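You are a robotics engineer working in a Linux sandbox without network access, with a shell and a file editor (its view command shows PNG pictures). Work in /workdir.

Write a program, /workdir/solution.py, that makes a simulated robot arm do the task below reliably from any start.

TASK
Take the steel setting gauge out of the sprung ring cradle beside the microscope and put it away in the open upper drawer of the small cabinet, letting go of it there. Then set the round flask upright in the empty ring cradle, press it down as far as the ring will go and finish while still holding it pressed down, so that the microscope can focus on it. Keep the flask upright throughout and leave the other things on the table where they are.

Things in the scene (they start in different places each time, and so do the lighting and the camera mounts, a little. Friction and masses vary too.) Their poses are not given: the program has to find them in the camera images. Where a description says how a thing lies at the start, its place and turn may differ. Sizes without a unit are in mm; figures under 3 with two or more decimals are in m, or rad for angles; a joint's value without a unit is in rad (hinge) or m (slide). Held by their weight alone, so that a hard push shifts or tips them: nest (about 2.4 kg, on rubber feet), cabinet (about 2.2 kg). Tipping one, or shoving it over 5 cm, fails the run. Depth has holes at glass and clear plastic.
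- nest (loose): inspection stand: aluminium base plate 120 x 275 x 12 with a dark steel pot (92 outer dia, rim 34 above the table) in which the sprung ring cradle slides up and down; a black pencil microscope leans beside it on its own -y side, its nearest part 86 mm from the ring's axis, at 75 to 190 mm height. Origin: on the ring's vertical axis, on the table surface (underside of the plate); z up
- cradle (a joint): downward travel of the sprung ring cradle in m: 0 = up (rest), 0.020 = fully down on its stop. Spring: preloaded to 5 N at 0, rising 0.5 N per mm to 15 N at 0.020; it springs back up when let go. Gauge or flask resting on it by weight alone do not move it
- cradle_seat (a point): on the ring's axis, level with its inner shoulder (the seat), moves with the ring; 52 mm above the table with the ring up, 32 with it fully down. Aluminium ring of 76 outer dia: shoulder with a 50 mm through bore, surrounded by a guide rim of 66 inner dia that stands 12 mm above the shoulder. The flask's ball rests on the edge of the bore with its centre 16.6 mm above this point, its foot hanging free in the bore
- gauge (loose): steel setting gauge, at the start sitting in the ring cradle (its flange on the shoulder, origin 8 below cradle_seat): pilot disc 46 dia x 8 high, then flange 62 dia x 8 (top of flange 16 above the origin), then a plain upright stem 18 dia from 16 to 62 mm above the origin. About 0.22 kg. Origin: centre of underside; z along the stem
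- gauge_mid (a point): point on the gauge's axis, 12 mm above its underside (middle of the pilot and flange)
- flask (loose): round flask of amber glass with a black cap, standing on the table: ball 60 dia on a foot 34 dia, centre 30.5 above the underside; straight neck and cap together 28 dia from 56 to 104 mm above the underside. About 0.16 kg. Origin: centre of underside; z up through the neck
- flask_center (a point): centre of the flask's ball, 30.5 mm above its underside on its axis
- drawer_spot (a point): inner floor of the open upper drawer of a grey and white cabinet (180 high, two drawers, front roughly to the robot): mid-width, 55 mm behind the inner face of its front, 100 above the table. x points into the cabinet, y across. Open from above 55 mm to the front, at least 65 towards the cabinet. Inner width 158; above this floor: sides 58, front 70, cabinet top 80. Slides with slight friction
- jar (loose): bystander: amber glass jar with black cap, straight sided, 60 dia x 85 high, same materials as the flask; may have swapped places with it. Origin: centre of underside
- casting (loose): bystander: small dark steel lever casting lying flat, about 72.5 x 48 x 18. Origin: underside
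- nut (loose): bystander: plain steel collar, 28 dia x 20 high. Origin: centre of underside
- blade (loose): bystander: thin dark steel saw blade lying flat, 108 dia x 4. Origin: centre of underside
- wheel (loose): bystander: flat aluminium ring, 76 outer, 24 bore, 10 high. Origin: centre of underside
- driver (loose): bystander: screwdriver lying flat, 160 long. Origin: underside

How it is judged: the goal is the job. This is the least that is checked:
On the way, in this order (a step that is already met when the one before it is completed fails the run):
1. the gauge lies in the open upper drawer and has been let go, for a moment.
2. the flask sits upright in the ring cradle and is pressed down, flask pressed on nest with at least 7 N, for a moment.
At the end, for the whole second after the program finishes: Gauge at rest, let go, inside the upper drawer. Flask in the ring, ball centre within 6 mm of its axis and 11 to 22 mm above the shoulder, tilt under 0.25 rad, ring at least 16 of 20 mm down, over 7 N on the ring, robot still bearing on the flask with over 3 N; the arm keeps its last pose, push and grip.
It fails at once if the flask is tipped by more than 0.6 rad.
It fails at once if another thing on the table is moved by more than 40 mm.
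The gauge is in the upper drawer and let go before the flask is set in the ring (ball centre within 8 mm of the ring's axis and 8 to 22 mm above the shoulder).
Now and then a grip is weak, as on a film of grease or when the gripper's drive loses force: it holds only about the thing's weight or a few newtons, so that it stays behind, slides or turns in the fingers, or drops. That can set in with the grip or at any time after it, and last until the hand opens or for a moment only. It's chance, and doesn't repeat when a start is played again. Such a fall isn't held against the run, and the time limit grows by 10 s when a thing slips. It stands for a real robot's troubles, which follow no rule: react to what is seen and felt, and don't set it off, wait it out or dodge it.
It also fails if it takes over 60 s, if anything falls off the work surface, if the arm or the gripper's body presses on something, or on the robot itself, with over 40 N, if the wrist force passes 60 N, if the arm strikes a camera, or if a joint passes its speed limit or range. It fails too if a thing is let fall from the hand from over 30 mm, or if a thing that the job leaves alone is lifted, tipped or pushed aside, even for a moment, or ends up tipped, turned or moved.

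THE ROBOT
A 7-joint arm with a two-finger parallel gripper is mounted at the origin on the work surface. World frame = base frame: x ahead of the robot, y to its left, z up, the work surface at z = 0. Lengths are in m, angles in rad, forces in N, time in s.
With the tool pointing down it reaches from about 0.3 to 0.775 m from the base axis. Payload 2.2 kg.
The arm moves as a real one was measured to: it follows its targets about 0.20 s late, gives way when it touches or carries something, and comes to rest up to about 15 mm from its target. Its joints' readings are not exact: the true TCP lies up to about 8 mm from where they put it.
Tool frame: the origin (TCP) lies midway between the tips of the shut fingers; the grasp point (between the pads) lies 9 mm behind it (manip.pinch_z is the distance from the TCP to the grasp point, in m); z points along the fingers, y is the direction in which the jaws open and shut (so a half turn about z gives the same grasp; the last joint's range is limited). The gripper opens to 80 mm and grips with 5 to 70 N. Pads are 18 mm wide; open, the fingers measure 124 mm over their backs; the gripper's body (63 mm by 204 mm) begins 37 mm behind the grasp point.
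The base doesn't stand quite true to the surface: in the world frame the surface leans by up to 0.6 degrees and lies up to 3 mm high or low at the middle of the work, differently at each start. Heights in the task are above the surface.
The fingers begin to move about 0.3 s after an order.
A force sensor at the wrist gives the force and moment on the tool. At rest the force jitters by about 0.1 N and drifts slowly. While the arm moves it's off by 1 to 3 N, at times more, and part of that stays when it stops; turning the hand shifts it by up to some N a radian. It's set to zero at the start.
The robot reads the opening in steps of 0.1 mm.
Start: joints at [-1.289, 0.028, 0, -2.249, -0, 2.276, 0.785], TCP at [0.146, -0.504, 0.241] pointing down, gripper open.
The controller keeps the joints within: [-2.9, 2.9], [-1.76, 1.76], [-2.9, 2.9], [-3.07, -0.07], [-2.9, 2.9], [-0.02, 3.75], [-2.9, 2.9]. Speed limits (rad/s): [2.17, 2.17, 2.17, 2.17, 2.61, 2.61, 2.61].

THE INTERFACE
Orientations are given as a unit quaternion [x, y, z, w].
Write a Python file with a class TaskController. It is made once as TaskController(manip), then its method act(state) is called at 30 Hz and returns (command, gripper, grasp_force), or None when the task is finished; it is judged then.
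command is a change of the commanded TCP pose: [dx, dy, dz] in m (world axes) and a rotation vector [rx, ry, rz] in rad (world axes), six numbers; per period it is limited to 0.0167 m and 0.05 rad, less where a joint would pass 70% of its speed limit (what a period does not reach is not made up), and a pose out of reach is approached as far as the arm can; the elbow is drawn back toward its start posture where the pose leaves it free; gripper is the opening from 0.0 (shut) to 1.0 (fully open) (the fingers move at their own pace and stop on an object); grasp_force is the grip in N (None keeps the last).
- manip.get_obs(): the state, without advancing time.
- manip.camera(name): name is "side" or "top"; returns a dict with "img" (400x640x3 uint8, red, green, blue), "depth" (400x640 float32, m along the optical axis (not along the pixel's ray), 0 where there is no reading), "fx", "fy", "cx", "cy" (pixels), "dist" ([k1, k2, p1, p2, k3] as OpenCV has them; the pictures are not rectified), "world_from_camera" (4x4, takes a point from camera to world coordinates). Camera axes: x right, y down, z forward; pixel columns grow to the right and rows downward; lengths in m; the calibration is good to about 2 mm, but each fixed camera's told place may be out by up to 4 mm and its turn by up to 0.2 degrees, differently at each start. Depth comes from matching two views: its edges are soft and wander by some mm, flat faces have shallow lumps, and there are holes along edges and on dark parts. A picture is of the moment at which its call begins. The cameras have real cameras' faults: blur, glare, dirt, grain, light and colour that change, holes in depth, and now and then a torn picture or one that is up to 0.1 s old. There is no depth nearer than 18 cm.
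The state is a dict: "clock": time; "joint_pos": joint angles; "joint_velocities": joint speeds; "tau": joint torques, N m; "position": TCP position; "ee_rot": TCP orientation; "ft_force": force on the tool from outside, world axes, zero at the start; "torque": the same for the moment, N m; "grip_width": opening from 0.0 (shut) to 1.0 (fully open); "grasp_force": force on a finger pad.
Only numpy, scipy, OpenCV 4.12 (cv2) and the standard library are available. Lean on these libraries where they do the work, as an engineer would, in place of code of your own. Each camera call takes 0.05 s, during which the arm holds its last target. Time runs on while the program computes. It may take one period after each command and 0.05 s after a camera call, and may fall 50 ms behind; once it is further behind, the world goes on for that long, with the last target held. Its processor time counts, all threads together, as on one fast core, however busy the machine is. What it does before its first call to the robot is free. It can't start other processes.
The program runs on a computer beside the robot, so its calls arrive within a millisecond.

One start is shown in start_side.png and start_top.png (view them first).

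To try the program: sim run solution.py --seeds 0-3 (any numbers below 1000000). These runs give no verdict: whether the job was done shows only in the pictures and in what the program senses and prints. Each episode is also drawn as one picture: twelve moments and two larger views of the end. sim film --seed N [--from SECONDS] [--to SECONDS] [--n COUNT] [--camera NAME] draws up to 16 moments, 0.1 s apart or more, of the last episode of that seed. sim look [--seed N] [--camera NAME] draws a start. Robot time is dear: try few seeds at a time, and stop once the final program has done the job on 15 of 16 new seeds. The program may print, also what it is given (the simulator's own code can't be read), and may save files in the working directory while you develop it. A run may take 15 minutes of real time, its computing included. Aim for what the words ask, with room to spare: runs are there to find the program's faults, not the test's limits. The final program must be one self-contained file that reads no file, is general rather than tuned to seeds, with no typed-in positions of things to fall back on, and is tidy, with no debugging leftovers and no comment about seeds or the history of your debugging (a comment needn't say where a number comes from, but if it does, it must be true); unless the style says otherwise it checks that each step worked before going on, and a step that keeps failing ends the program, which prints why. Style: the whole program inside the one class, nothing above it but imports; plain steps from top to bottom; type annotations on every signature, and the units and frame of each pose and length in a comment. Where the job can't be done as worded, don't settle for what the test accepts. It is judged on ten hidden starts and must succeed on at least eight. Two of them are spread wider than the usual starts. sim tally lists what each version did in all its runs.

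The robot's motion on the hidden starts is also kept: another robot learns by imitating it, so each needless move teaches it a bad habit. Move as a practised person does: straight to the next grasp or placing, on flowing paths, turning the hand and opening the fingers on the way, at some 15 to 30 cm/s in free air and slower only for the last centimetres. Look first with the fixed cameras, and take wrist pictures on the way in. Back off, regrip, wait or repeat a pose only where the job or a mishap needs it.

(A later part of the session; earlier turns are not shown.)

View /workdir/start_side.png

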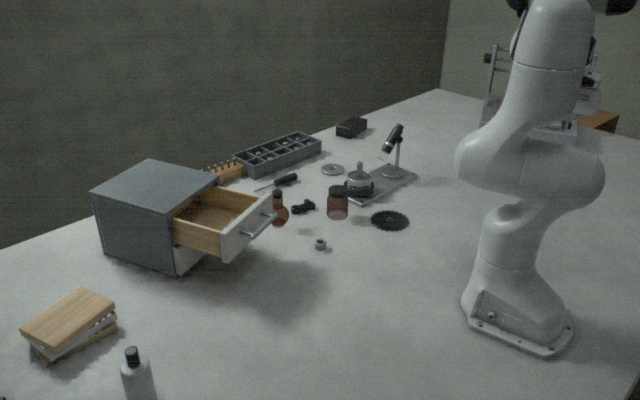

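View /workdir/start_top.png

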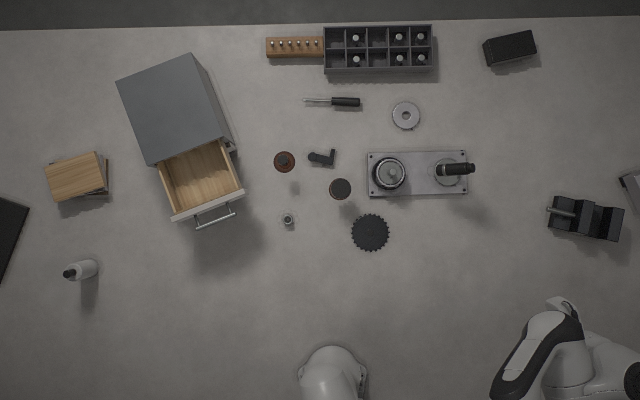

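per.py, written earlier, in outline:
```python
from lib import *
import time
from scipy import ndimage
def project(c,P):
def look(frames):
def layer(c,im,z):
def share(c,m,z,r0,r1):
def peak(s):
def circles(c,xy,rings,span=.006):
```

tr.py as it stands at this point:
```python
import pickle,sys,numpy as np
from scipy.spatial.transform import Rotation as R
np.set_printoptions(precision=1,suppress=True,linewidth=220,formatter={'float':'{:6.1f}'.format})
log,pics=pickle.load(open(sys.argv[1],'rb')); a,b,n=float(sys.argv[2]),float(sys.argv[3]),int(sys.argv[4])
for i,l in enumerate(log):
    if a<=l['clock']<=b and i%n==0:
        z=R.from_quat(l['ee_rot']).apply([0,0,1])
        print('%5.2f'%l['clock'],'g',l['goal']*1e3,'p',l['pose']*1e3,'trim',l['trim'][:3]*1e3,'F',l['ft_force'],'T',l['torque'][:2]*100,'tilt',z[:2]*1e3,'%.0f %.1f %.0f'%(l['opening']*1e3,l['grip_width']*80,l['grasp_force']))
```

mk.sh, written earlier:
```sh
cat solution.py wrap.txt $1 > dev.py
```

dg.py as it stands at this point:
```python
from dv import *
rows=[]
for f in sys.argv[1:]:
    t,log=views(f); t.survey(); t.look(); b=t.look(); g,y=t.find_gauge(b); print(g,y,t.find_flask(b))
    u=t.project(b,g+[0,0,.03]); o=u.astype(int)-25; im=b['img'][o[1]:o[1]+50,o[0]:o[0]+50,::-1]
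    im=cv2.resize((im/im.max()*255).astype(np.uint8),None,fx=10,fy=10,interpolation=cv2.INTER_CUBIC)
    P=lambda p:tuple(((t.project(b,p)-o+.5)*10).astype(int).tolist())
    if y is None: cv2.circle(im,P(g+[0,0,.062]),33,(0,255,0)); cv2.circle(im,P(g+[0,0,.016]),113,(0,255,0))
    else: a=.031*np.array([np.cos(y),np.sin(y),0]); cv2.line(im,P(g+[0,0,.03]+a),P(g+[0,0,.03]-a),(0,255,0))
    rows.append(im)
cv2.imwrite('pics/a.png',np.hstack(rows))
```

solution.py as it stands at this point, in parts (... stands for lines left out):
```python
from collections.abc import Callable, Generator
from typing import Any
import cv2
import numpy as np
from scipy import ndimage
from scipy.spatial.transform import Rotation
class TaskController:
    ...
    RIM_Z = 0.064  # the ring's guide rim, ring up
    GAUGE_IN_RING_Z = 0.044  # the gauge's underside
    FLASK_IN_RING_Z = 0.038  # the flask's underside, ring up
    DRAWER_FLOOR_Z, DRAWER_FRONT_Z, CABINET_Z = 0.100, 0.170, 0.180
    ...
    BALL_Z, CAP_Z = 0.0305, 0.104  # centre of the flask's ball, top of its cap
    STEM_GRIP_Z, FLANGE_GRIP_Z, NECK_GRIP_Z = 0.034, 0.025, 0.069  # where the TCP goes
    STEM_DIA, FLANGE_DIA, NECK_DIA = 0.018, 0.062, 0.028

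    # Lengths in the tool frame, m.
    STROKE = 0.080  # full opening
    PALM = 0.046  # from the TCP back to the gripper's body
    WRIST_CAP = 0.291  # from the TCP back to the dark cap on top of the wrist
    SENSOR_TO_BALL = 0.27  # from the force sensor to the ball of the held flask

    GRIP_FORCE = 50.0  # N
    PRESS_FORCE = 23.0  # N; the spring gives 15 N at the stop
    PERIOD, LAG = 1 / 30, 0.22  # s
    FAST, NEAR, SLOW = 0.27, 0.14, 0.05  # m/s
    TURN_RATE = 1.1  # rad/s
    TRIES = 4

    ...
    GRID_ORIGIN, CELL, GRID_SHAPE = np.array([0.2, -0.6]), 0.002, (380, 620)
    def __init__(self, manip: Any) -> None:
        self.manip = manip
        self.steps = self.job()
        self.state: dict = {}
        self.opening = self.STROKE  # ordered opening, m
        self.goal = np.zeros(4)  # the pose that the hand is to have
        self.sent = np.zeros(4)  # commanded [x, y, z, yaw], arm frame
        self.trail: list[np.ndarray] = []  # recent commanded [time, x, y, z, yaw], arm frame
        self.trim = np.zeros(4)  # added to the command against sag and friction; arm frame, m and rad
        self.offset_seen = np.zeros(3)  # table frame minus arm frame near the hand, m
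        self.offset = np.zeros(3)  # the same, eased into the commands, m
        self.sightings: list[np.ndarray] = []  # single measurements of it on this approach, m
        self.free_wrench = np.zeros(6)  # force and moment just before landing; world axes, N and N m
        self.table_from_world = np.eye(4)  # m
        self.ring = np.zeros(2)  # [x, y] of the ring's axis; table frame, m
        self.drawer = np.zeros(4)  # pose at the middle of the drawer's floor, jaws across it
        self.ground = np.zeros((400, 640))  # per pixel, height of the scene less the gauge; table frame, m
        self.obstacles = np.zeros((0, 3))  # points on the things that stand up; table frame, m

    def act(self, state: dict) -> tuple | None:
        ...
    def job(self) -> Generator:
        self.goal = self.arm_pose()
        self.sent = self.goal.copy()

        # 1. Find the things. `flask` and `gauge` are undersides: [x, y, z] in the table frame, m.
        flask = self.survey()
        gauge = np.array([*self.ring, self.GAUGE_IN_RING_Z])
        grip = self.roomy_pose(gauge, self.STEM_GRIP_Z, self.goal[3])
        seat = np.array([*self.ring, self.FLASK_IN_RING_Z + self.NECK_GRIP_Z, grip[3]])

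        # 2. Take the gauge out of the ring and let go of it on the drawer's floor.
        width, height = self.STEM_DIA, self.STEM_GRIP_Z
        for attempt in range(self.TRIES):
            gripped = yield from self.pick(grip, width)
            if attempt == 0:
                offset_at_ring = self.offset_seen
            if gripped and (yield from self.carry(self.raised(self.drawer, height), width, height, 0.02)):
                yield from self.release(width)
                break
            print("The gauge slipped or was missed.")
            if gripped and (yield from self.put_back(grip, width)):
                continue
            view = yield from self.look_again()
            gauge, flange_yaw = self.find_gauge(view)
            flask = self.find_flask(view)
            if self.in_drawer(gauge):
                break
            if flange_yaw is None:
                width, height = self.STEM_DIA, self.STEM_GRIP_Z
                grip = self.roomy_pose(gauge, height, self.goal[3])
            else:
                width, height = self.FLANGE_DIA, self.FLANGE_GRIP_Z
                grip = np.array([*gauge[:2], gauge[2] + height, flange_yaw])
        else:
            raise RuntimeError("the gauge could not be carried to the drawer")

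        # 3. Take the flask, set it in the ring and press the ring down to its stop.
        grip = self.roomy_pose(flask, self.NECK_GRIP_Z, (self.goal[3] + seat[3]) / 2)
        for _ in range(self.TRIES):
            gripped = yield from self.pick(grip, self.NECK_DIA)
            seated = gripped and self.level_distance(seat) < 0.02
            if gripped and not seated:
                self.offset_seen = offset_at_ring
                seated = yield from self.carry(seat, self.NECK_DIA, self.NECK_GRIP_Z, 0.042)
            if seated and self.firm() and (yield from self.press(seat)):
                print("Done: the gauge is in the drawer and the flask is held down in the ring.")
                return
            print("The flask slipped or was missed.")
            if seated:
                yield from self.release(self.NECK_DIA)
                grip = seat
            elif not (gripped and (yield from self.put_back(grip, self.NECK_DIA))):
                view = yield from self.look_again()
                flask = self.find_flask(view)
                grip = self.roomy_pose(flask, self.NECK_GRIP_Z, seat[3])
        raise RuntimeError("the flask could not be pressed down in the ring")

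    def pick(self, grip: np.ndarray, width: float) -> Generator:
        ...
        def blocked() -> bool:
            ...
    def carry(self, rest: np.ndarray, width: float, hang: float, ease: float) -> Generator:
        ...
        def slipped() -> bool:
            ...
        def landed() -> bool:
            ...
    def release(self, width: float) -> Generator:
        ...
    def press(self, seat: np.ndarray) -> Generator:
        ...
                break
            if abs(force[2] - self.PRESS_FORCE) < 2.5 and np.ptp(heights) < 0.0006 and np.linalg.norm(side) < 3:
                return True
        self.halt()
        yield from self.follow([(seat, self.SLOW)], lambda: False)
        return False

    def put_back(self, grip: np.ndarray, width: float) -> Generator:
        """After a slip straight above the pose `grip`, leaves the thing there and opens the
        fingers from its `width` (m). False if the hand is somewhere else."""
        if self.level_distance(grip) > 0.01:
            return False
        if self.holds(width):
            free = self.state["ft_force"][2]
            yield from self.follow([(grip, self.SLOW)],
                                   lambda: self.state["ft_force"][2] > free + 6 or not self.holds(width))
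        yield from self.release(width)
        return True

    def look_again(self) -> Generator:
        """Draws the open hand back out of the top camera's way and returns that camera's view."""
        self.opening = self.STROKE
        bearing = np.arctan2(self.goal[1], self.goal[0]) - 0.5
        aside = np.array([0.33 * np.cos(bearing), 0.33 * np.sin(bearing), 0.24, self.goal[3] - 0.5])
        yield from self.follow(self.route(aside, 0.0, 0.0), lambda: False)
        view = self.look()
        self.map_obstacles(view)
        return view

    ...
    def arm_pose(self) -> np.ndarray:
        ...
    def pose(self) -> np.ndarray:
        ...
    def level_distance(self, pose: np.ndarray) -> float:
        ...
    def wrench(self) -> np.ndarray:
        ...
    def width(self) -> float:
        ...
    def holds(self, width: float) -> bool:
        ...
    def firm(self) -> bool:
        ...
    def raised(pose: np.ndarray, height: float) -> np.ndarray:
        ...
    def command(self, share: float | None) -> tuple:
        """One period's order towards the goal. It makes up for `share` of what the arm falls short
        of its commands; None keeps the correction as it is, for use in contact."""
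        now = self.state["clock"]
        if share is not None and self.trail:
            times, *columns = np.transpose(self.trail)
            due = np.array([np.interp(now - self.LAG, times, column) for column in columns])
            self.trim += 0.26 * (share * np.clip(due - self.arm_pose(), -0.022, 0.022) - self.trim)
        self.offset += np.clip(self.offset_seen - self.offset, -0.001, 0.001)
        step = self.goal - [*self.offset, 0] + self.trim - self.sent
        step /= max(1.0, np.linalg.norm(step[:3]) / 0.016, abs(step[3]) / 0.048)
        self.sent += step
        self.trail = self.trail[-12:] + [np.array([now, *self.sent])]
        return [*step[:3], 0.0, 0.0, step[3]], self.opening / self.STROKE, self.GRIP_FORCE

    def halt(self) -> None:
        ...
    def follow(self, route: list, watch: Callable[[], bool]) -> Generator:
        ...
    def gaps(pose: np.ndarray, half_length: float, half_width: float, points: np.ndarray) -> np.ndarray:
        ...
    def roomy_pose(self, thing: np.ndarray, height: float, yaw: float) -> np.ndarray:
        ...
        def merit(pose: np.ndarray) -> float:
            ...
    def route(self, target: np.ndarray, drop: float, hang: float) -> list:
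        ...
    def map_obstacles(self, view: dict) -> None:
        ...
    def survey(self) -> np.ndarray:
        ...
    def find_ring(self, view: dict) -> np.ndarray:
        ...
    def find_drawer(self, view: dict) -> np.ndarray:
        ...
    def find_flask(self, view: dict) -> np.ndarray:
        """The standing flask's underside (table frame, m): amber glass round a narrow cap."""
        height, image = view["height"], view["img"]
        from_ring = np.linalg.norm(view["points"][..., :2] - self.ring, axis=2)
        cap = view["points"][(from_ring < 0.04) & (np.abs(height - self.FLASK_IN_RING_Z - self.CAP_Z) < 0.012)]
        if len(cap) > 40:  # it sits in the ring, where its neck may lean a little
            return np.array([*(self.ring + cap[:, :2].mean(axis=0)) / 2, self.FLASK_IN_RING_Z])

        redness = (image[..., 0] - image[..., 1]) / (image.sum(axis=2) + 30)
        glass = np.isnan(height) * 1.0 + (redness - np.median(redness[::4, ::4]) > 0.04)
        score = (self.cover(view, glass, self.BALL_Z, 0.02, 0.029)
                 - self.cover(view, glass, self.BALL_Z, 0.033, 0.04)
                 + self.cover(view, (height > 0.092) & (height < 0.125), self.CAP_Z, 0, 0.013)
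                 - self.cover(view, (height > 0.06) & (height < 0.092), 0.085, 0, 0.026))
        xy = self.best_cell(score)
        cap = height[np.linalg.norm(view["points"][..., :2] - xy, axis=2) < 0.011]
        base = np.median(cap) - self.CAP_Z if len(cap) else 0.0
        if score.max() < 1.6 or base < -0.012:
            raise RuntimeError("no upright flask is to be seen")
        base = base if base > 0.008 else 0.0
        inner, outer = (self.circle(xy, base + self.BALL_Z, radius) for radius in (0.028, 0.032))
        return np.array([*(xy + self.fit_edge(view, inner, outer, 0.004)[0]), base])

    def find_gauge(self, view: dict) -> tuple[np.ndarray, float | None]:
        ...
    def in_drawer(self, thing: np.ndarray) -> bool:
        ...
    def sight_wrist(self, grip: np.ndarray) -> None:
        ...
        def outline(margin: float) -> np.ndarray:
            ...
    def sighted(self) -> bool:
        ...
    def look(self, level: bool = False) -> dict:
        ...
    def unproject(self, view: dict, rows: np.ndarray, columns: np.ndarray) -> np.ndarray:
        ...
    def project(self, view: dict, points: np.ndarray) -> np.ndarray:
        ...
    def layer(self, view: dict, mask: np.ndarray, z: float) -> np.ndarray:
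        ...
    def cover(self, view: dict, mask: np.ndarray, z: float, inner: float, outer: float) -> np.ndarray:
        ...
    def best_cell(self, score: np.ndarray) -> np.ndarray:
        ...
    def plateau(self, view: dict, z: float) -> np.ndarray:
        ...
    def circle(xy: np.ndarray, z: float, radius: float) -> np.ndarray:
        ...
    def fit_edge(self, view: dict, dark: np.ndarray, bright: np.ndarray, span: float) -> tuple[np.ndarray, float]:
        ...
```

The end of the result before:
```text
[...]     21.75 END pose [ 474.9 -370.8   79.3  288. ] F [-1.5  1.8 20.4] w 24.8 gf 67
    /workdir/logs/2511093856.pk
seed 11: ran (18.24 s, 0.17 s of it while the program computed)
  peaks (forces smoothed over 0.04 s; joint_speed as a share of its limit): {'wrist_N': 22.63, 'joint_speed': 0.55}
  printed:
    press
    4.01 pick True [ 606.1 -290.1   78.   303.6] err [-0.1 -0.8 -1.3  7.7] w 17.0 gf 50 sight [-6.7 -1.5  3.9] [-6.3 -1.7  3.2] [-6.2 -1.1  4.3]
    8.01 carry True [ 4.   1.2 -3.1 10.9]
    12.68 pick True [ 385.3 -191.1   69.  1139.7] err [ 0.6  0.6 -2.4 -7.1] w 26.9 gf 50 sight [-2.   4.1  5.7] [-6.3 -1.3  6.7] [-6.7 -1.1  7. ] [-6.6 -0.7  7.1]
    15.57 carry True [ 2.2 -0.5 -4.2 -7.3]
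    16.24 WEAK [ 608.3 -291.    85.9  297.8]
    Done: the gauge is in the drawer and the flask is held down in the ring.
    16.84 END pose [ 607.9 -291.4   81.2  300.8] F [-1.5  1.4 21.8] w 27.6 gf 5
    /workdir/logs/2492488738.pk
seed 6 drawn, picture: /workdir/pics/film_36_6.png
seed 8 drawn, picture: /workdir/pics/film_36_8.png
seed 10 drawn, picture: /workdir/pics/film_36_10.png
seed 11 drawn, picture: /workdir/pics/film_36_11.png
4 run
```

```bash
cd /workdir; cat > end.py <<'E'
import pickle,sys,numpy as np,cv2
from per import project
tiles=[]
for f in sys.argv[1:]:
    log,pics=pickle.load(open(f,'rb')); s=pics[-2][2]; t=pics[-1][2]; p=log[-1]['position']
    u=project(s,p+[0,0,-.01]).astype(int)-32
    n=lambda a:np.clip(a/np.percentile(a,99)*240,0,255).astype(np.uint8)[...,::-1]
    a=cv2.resize(n(s['img'][u[1]:u[1]+64,u[0]:u[0]+64]),(300,300),interpolation=cv2.INTER_CUBIC)
    b=cv2.resize(n(t['img'][20:260,120:520]),(500,300),interpolation=cv2.INTER_CUBIC); 
    cv2.putText(b,f[-13:-3],(5,290),0,.5,(0,0,255))
    tiles.append(np.hstack([a,b]))
if len(tiles)%2: tiles.append(tiles[0]*0)
cv2.imwrite('pics/a.png',np.vstack([np.hstack(tiles[i:i+2]) for i in range(0,len(tiles),2)]))
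E
python3 end.py logs/2492068855.pk logs/2504296476.pk logs/2511093856.pk logs/2492488738.pk; python3 tr.py logs/2511093856.pk 19.7 23 3;echo; python3 tr.py logs/2492488738.pk 15.9 23 3; echo; python3 tr.py logs/2504296476.pk 11.2 14 4
```

View /workdir/pics/a.png

```text
19.72 g [ 475.8 -373.7  107.0  284.2] p [ 478.1 -374.3  105.0  286.9] trim [  -1.1   -0.8    2.1] F [  -0.1   -0.1    0.2] T [   1.2   -5.0] tilt [ -17.3    4.2] 0 51.6 0
19.82 g [ 475.8 -373.7  107.0  284.2] p [ 478.1 -374.4  105.0  286.9] trim [  -1.5   -0.5    2.3] F [  -0.4   -0.2    0.4] T [   0.0   -5.1] tilt [ -17.3    4.2] 0 41.8 0
19.92 g [ 475.8 -373.7  107.0  284.2] p [ 478.0 -374.4  104.9  286.7] trim [  -1.5   -0.5    2.3] F [  -0.4   -0.4    0.1] T [   0.7   -5.2] tilt [ -17.5    4.2] 0 31.9 0
20.02 g [ 475.8 -373.7  103.7  284.2] p [ 477.6 -374.6  104.8  286.2] trim [  -1.5   -0.5    2.3] F [  -0.3   -0.3    0.4] T [   9.1  -12.9] tilt [ -17.8    4.1] 0 26.6 50
20.12 g [ 475.8 -373.6   98.7  284.2] p [ 477.6 -374.6  104.8  286.2] trim [  -1.5   -0.5    2.3] F [  -0.4    0.2    1.2] T [   7.8   -3.3] tilt [ -17.5    4.0] 0 26.6 50
20.22 g [ 475.8 -373.5   93.7  284.2] p [ 477.6 -374.6  104.5  286.1] trim [  -1.5   -0.5    2.3] F [  -1.0    0.1    3.3] T [   7.9   10.8] tilt [ -16.1    2.9] 0 26.6 50
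20.32 g [ 475.8 -373.5   88.7  284.2] p [ 477.5 -374.5  103.8  286.2] trim [  -1.5   -0.5    2.3] F [   0.0   -0.1    3.4] T [   0.2   -1.4] tilt [ -14.0    1.3] 0 26.6 50
20.42 g [ 475.8 -373.5   83.7  284.2] p [ 477.3 -374.4  102.7  286.2] trim [  -1.5   -0.5    2.3] F [  -0.1   -0.7    4.1] T [  -8.0   -5.3] tilt [ -10.9   -1.0] 0 26.6 50
20.52 g [ 475.8 -373.5   78.7  284.2] p [ 477.3 -374.3  100.8  286.1] trim [  -1.5   -0.5    2.3] F [   0.7   -0.7    5.4] T [  -6.9   -2.6] tilt [  -8.4   -2.8] 0 26.6 50
20.62 g [ 475.8 -373.5   73.7  284.2] p [ 477.3 -374.4   98.0  286.1] trim [  -1.5   -0.5    2.3] F [  -0.0   -0.9    6.6] T [  -1.5    4.7] tilt [  -6.9   -4.0] 0 26.6 50
20.72 g [ 475.0 -372.8   68.7  284.2] p [ 476.4 -373.3   94.2  286.2] trim [  -1.5   -0.5    2.3] F [  -1.4    1.7    6.3] T [  32.5   50.9] tilt [  -8.6   -2.0] 0 24.8 68
20.82 g [ 475.0 -372.3   63.7  284.2] p [ 476.0 -372.8   90.3  286.4] trim [  -1.5   -0.5    2.3] F [  -0.7    0.9    8.1] T [  29.0   12.5] tilt [  -7.5   -2.7] 0 24.8 66
20.92 g [ 474.9 -371.6   58.7  284.2] p [ 475.9 -372.7   87.5  286.5] trim [  -1.5   -0.5    2.3] F [  -1.6    1.6    9.5] T [  34.8   22.5] tilt [  -6.4   -3.4] 0 24.8 66
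21.02 g [ 474.6 -370.8   53.7  284.2] p [ 475.8 -372.6   84.9  286.5] trim [  -1.5   -0.5    2.3] F [  -1.0    2.1   11.2] T [  40.2   25.4] tilt [  -5.4   -4.1] 0 24.8 67
21.12 g [ 474.4 -369.7   49.2  284.2] p [ 475.7 -372.5   82.4  286.6] trim [  -1.5   -0.5    2.3] F [  -1.6    2.6   12.9] T [  47.5   24.8] tilt [  -4.0   -5.0] 0 24.8 67
21.22 g [ 473.4 -368.0   46.8  284.2] p [ 475.7 -372.2   80.3  286.8] trim [  -1.5   -0.5    2.3] F [  -3.4    3.4   17.7] T [  68.1   72.1] tilt [  -2.7   -5.8] 0 24.8 68
21.32 g [ 471.4 -366.1   46.3  284.2] p [ 475.7 -372.1   80.1  287.0] trim [  -1.5   -0.5    2.3] F [  -4.3    4.0   21.7] T [  81.8   99.9] tilt [  -2.0   -6.3] 0 24.8 69
21.42 g [ 469.3 -364.2   46.4  284.2] p [ 475.6 -372.0   80.1  287.0] trim [  -1.5   -0.5    2.3] F [  -3.9    3.7   21.4] T [  71.7   85.9] tilt [  -0.8   -7.3] 0 24.8 69
21.52 g [ 467.9 -362.8   46.1  284.2] p [ 475.3 -371.2   79.4  287.8] trim [  -1.5   -0.5    2.3] F [  -2.9    2.9   20.6] T [  42.3   69.2] tilt [   1.9   -9.0] 0 24.8 67
21.62 g [ 466.9 -362.0   45.7  284.2] p [ 475.1 -370.9   79.3  287.9] trim [  -1.5   -0.5    2.3] F [  -2.4    2.4   20.6] T [  31.8   47.3] tilt [   6.1  -12.1] 0 24.8 67
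21.72 g [ 466.3 -361.4   45.2  284.2] p [ 475.0 -370.8   79.3  287.9] trim [  -1.5   -0.5    2.3] F [  -1.4    1.8   20.4] T [  24.2   37.7] tilt [   9.4  -14.6] 0 24.8 67

15.97 g [ 605.2 -290.1   67.8  303.6] p [ 608.3 -290.8   93.1  295.9] trim [   0.8   -0.8    0.2] F [  -0.3    0.4    8.3] T [   4.6   22.9] tilt [  -0.8    7.3] 0 26.9 50
16.07 g [ 604.5 -290.1   62.8  303.6] p [ 608.3 -290.9   90.3  296.6] trim [   0.8   -0.8    0.2] F [  -1.0    0.7   10.2] T [   9.9   28.8] tilt [   0.1    7.2] 0 26.9 50
16.18 g [ 603.8 -290.1   57.8  303.6] p [ 608.3 -290.9   87.7  297.3] trim [   0.8   -0.8    0.2] F [  -0.6    0.6   11.8] T [  15.5   32.9] tilt [   1.3    7.1] 0 26.9 50
16.27 g [ 603.1 -290.0   52.9  303.6] p [ 608.2 -291.1   84.9  297.9] trim [   0.8   -0.8    0.2] F [  -0.6    0.3   11.8] T [  20.6   24.6] tilt [   3.0    6.3] 0 27.6 5
16.38 g [ 602.4 -289.9   48.4  303.6] p [ 608.2 -291.1   81.9  298.5] trim [   0.8   -0.8    0.2] F [  -0.3    1.0   13.3] T [  19.2   30.2] tilt [   4.8    5.9] 0 27.6 5
16.48 g [ 600.3 -289.2   46.6  303.6] p [ 608.3 -291.4   81.4  299.2] trim [   0.8   -0.8    0.2] F [  -3.3    1.7   18.6] T [  41.7   80.5] tilt [   5.9    5.6] 0 27.6 5
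16.57 g [ 597.9 -288.3   46.0  303.6] p [ 608.3 -291.5   81.3  299.7] trim [   0.8   -0.8    0.2] F [  -3.9    2.2   21.6] T [  50.2  100.1] tilt [   6.5    5.8] 0 27.6 5
16.68 g [ 595.4 -287.2   46.3  303.6] p [ 608.2 -291.5   81.2  300.1] trim [   0.8   -0.8    0.2] F [  -3.7    2.4   22.5] T [  52.7   92.8] tilt [   7.8    5.3] 0 27.6 5
16.77 g [ 593.5 -286.5   46.4  303.6] p [ 608.0 -291.4   81.2  300.5] trim [   0.8   -0.8    0.2] F [  -2.4    1.8   21.9] T [  37.3   64.9] tilt [  11.2    3.5] 0 27.6 5

11.28 g [ 575.9   -4.1   71.3 1092.8] p [ 576.1   -2.2   66.2 1092.5] trim [   0.8    0.8    4.4] F [   3.7    0.0    0.1] T [   8.8   -2.6] tilt [ -16.4   -4.8] 0 26.9 50
11.41 g [ 575.9   -4.1   80.2 1092.8] p [ 576.1   -2.7   66.3 1091.2] trim [   0.7    0.6    5.4] F [   3.8   -0.3   -2.4] T [   4.9   -3.7] tilt [ -16.2   -3.7] 0 26.9 50
11.54 g [ 575.9   -4.1   96.2 1092.8] p [ 577.0   -3.5   68.1 1089.3] trim [   0.2    0.2    8.0] F [   3.9   -0.7   -2.7] T [   3.9    0.8] tilt [ -13.0   -2.9] 0 26.9 50
11.68 g [ 575.5   -5.3  114.4 1089.0] p [ 579.6   -3.9   77.3 1087.9] trim [  -1.6    0.2   11.4] F [   4.0   -0.8   -3.4] T [   2.6   -3.3] tilt [  -4.3   -1.4] 0 26.9 50
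11.81 g [ 580.4   -3.8   85.0 1087.7] p [ 581.7   -3.8   96.4 1087.0] trim [  -4.1   -0.1   14.2] F [   3.8   -1.1    1.1] T [   5.0   -1.8] tilt [   0.2    1.6] 0 33.1 0
11.99 g [ 581.8   -3.8  100.3 1086.9] p [ 583.2   -3.6  111.5 1086.1] trim [  -5.5   -0.4    7.3] F [   3.8   -0.4    0.2] T [   2.0    0.1] tilt [  10.6    4.7] 64 50.7 0
12.22 g [ 580.1   -3.9   91.4 1088.6] p [ 580.9   -5.6  109.3 1086.4] trim [  -4.6   -0.8    4.1] F [   3.9   -0.4    0.0] T [   2.7   -3.4] tilt [   3.2    5.6] 64 69.6 0
12.36 g [ 578.3   -4.0   82.0 1090.4] p [ 576.5   -4.7  104.0 1087.5] trim [  -2.3   -0.8    0.5] F [   3.6   -0.1    1.0] T [   3.5    0.9] tilt [  -7.4    6.3] 64 64.5 0
12.49 g [ 576.8   -4.1   73.9 1091.9] p [ 574.2   -3.9   94.3 1088.9] trim [  -0.4   -0.6   -1.1] F [   4.8   -0.3    0.7] T [   3.2   -1.6] tilt [ -11.7    6.2] 64 64.0 0
12.62 g [ 576.0   -4.1   69.9 1092.7] p [ 573.1   -3.7   81.9 1089.3] trim [   0.8   -0.6   -1.6] F [   3.3   -0.1    0.0] T [   2.3   -3.5] tilt [ -13.9    5.7] 64 64.0 0
12.76 g [ 575.9   -4.1   69.0 1092.8] p [ 571.9   -3.7   71.7 1089.3] trim [   1.7   -0.5   -1.1] F [   4.0   -0.1   -0.4] T [   2.6   -3.7] tilt [ -15.9    5.3] 64 64.0 0
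12.89 g [ 575.9   -4.1   69.0 1092.8] p [ 571.3   -3.8   67.1 1089.8] trim [   3.1   -0.6   -0.2] F [   3.7   -0.5   -0.7] T [   2.9   -3.1] tilt [ -16.8    5.1] 0 64.0 0
13.03 g [ 575.9   -4.1   69.0 1092.8] p [ 571.8   -3.7   67.2 1090.6] trim [   3.9   -0.6    0.4] F [   3.9   -0.9   -0.5] T [   3.1   -2.7] tilt [ -15.6    5.1] 0 64.0 0
13.16 g [ 575.9   -4.1   69.0 1092.8] p [ 573.5   -3.7   68.4 1091.2] trim [   4.1   -0.7    0.5] F [   4.0   -0.2   -0.1] T [   2.8   -4.1] tilt [ -12.4    5.2] 0 62.9 0
13.29 g [ 575.9   -4.1   69.0 1092.8] p [ 574.4   -3.8   69.0 1091.7] trim [   4.0   -0.7    0.4] F [   3.7   -0.0   -0.2] T [   1.5   -4.1] tilt [ -10.5    5.3] 0 51.6 0
13.43 g [ 575.9   -4.1   69.0 1092.8] p [ 574.6   -3.9   69.1 1092.2] trim [   3.9   -0.7    0.4] F [   3.5   -0.4   -0.3] T [   2.4   -3.5] tilt [ -10.3    5.3] 0 38.5 0
13.56 g [ 575.9   -4.1   69.0 1092.8] p [ 574.6   -3.6   69.1 1092.8] trim [   3.9   -0.7    0.4] F [   3.9   -0.5   -0.3] T [   6.1   -4.9] tilt [ -10.2    5.7] 0 25.2 0
13.69 g [ 575.9   -4.1   69.0 1092.8] p [ 574.6   -3.3   69.1 1093.5] trim [   3.9   -0.7    0.4] F [   3.3   -0.0   -0.5] T [   5.7    4.7] tilt [ -10.2    5.8] 0 12.1 0
13.82 g [ 575.9   -4.1   69.0 1092.8] p [ 574.6   -3.5   69.1 1093.8] trim [   3.9   -0.7    0.4] F [   3.4    0.0    0.0] T [   5.9    0.7] tilt [ -10.2    5.7] 0 1.4 0
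13.96 g [ 575.9   -4.1   69.0 1092.8] p [ 574.6   -3.6   69.1 1094.1] trim [   3.9   -0.7    0.4] F [   3.3   -0.1   -0.2] T [   4.7    0.9] tilt [ -10.2    5.8] 0 0.4 0
```

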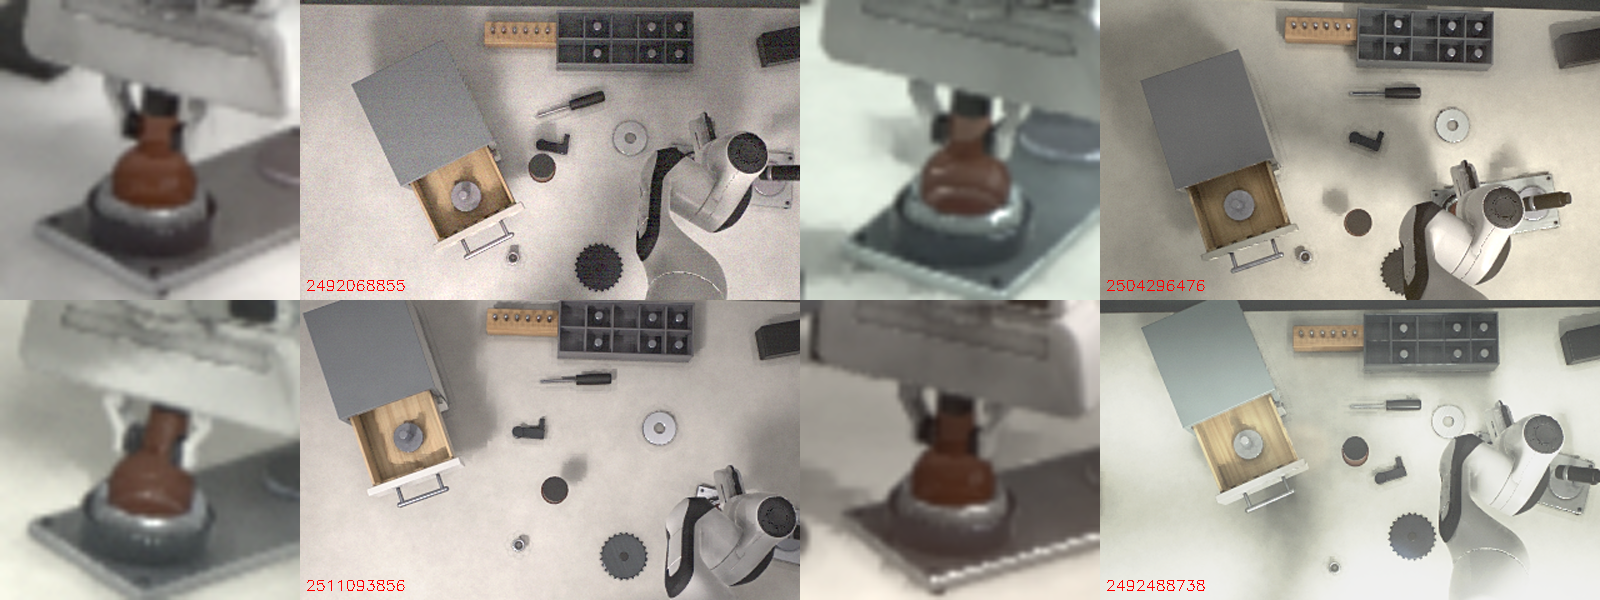

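```bash
cd /workdir; python3 - <<'E'
s=open('solution.py').read()
def rep(a,b):
    global s
    assert a in s,a
    s=s.replace(a,b)
rep("""                seated = yield from self.carry(seat, self.NECK_DIA, self.NECK_GRIP_Z, 0.042)
""","""                seated = yield from self.carry(seat, self.NECK_DIA, self.NECK_GRIP_Z, 0.042)
            elif seated and np.linalg.norm((grip - seat)[:2]) > 0.003:
                yield from self.straighten(np.append(seat[:3], grip[3]))
""")
a=s.index("    def put_back"); b=s.index("    def look_again")
s=s[:a]+'''    def straighten(self, seat: np.ndarray) -> Generator:
        """Draws the neck of a flask that leans in the ring to the pose `seat`, in a grip light
        enough to let it swivel, then grips firmly again."""
        self.grip_force = self.LIGHT_FORCE
        for _ in range(9):
            yield self.command(None)
        yield from self.follow([(self.raised(seat, -0.004), 0.5 * self.SLOW)], lambda: False)
        for _ in range(45):
            if self.level_distance(seat) < 0.0025:
                break
            yield self.command(1.0)
        self.grip_force = self.GRIP_FORCE
        for _ in range(20):
            yield self.command(None)
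            if self.firm():
                break

    def put_back(self, grip: np.ndarray, width: float) -> Generator:
        """Sets a weakly held thing back at the pose `grip` and opens the fingers from its `width` (m).
        False if it has fallen, or if the hand is no longer above that pose."""
        if self.level_distance(grip) > 0.01 or not self.holds(width):
            return False
        free = self.state["ft_force"][2]
        yield from self.follow([(grip, self.SLOW)],
                               lambda: self.state["ft_force"][2] > free + 6 or not self.holds(width))
        if not self.holds(width):
            self.halt()
            return False
        yield from self.release(width)
        return True

'''+s[b:]
rep("    GRIP_FORCE = 50.0  # N","    GRIP_FORCE, LIGHT_FORCE = 50.0, 5.0  # N")
rep("        self.goal = np.zeros(4)","        self.grip_force = self.GRIP_FORCE  # ordered grip, N\n        self.goal = np.zeros(4)")
rep("self.opening / self.STROKE, self.GRIP_FORCE","self.opening / self.STROKE, self.grip_force")
rep("""        if len(cap) > 40:  # it sits in the ring, where its neck may lean a little
            return np.array([*(self.ring + cap[:, :2].mean(axis=0)) / 2, self.FLASK_IN_RING_Z])""",
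"""        if len(cap) > 40:  # it sits in the ring and may lean: take the point under the gripped part of the neck
            return np.array([*(0.36 * self.ring + 0.64 * cap[:, :2].mean(axis=0)), self.FLASK_IN_RING_Z])""")
rep("> 0.04)\n        score","> 0.03)\n        score")
open('solution.py','w').write(s)
E
sed -i "s/s.mode={593.*print(s.mode)/s.mode='ring'/" mis.txt; sh mk.sh mis.txt; sim run dev.py --seeds 10,12,2 | tee o.txt; python3 end.py $(grep -o 'logs/.*pk' o.txt)
```

View /workdir/pics/a.png

```text
seed 10: ran (20.84 s, 0.16 s of it while the program computed)
  peaks (forces smoothed over 0.04 s; joint_speed as a share of its limit): {'wrist_N': 9.68, 'joint_speed': 0.4}
  printed:
    3.38 pick True [ 472.9 -367.4   78.   289.5] err [-0.3 -0.8 -3.1  5.6] w 17.0 gf 50 sight [-3.4  1.5  3.1] [-3.3  1.   2.5] [-3.2  0.3  1. ]
    7.97 carry True [ 4.4  1.6 -1.6  5.7]
    12.06 pick True [ 642.   -72.1   69.  1138.1] err [ 0.1  1.  -2.3 -5.1] w 26.9 gf 50 sight [-3.  -1.6  2.4] [-2.8 -2.1  1.5] [-3.  -2.7  2.3]
    12.26 carry False [169.  298.7 -40.  843.5]
    The flask slipped or was missed.
    12.26 WEAK [ 642.   -68.8   67.  1133. ]
    14.51 pick True [ 642.   -72.1   69.  1138.1] err [ 0.8 -0.2 -2.1  2.3] w 26.9 gf 50 sight [-3.  -2.2  1.3] [-2.8 -2.4  1.2] [-3.  -2.4  2.1]
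    15.68 WEAK [ 599.  -149.4  144.3  942.7]
    17.04 WEAK [ 470.  -359.4  136.4  289.3]
    17.14 carry False [-0.9  7.6 22.2  0. ]
    The flask slipped or was missed.
    Stopped: no upright flask is to be seen.
    19.24 END pose [ 138.8 -301.3  240.8 -211.1] F [-0.1  0.4  0.3] w 80.0 gf 0
    /workdir/logs/2590982050.pk
seed 12: ran (23.26 s, 0.11 s of it while the program computed)
  peaks (forces smoothed over 0.04 s; joint_speed as a share of its limit): {'wrist_N': 22.82, 'joint_speed': 0.41}
  printed:
    3.98 pick True [ 516.5 -143.7   78.   278.7] err [ 0.1 -0.6 -3.4  0.9] w 17.0 gf 50 sight [-3.8  1.6 -0.5] [-3.4  1.3 -1.1] [-3.4  1.5 -0.8]
    8.01 carry True [ 1.   1.  -5.7  1.8]
    12.06 pick True [ 621.1   45.7   69.  1123.5] err [-0.5  0.9 -0.5 -5.9] w 26.9 gf 50 sight [-2.7  0.4 -0.1] [-2.7  0.2 -0.6] [-2.7  0.  -1.3]
    13.39 WEAK [576.7 -39.8 199.9 773.7]
    14.43 WEAK [ 511.7 -139.7  126.7  277.8]
    14.53 carry False [-3.1  2.7 14.8 -2.6]
    The flask slipped or was missed.
    19.43 pick True [ 512.4 -143.   107.   277.9] err [ 1.9 -0.3 -2.7  3.9] w 27.6 gf 48 sight [-3.6  1.3 -1.9] [-3.6  1.2 -1.3] [-3.3  1.5 -1.5]
    19.46 WEAK [ 514.4 -143.3  104.5  281.7]
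    Done: the gauge is in the drawer and the flask is held down in the ring.
    21.86 END pose [ 514.1 -143.2   82.8  280.4] F [-2.5  0.9 21.6] w 27.3 gf 48
    /workdir/logs/2593637888.pk
seed 2: ran (23.54 s, 0.11 s of it while the program computed)
  peaks (forces smoothed over 0.04 s; joint_speed as a share of its limit): {'wrist_N': 22.21, 'joint_speed': 0.44}
  printed:
    3.74 pick True [ 557.2 -304.9   78.   299.2] err [ 0.2 -1.3 -2.7  1.9] w 17.0 gf 50 sight [0.9 1.6 3.3] [1.1 1.8 3.3] [1.1 1.8 3.4]
    8.14 carry True [3.4 2.7 2.1 9.8]
    12.66 pick True [ 609.6 -129.3   69.  1090.9] err [ 0.4  0.9 -2.2 -4.7] w 26.9 gf 50 sight [1.4 1.2 1.9] [1.2 0.9 2.3] [1.  0.3 2.8]
    14.89 WEAK [ 557.7 -302.9  120.1  295.7]
    14.99 carry False [ 1.7 -0.1  9.7 -5.9]
    The flask slipped or was missed.
    20.54 pick True [ 554.7 -305.9  107.   296. ] err [ 2.3 -0.9 -2.4  1.6] w 26.9 gf 50 sight [-5.9  2.   5.3] [0.8 1.8 3.1] [0.9 1.8 3.9] [1.2 1.8 3.2]
    Done: the gauge is in the drawer and the flask is held down in the ring.
    22.14 END pose [ 556.3 -306.6   83.   297.1] F [-1.8  0.9 21.5] w 26.9 gf 50
    /workdir/logs/2592655864.pk
seed 2 drawn, picture: /workdir/pics/film_39_2.png
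seed 10 drawn, picture: /workdir/pics/film_39_10.png
seed 12 drawn, picture: /workdir/pics/film_39_12.png
3 run
```

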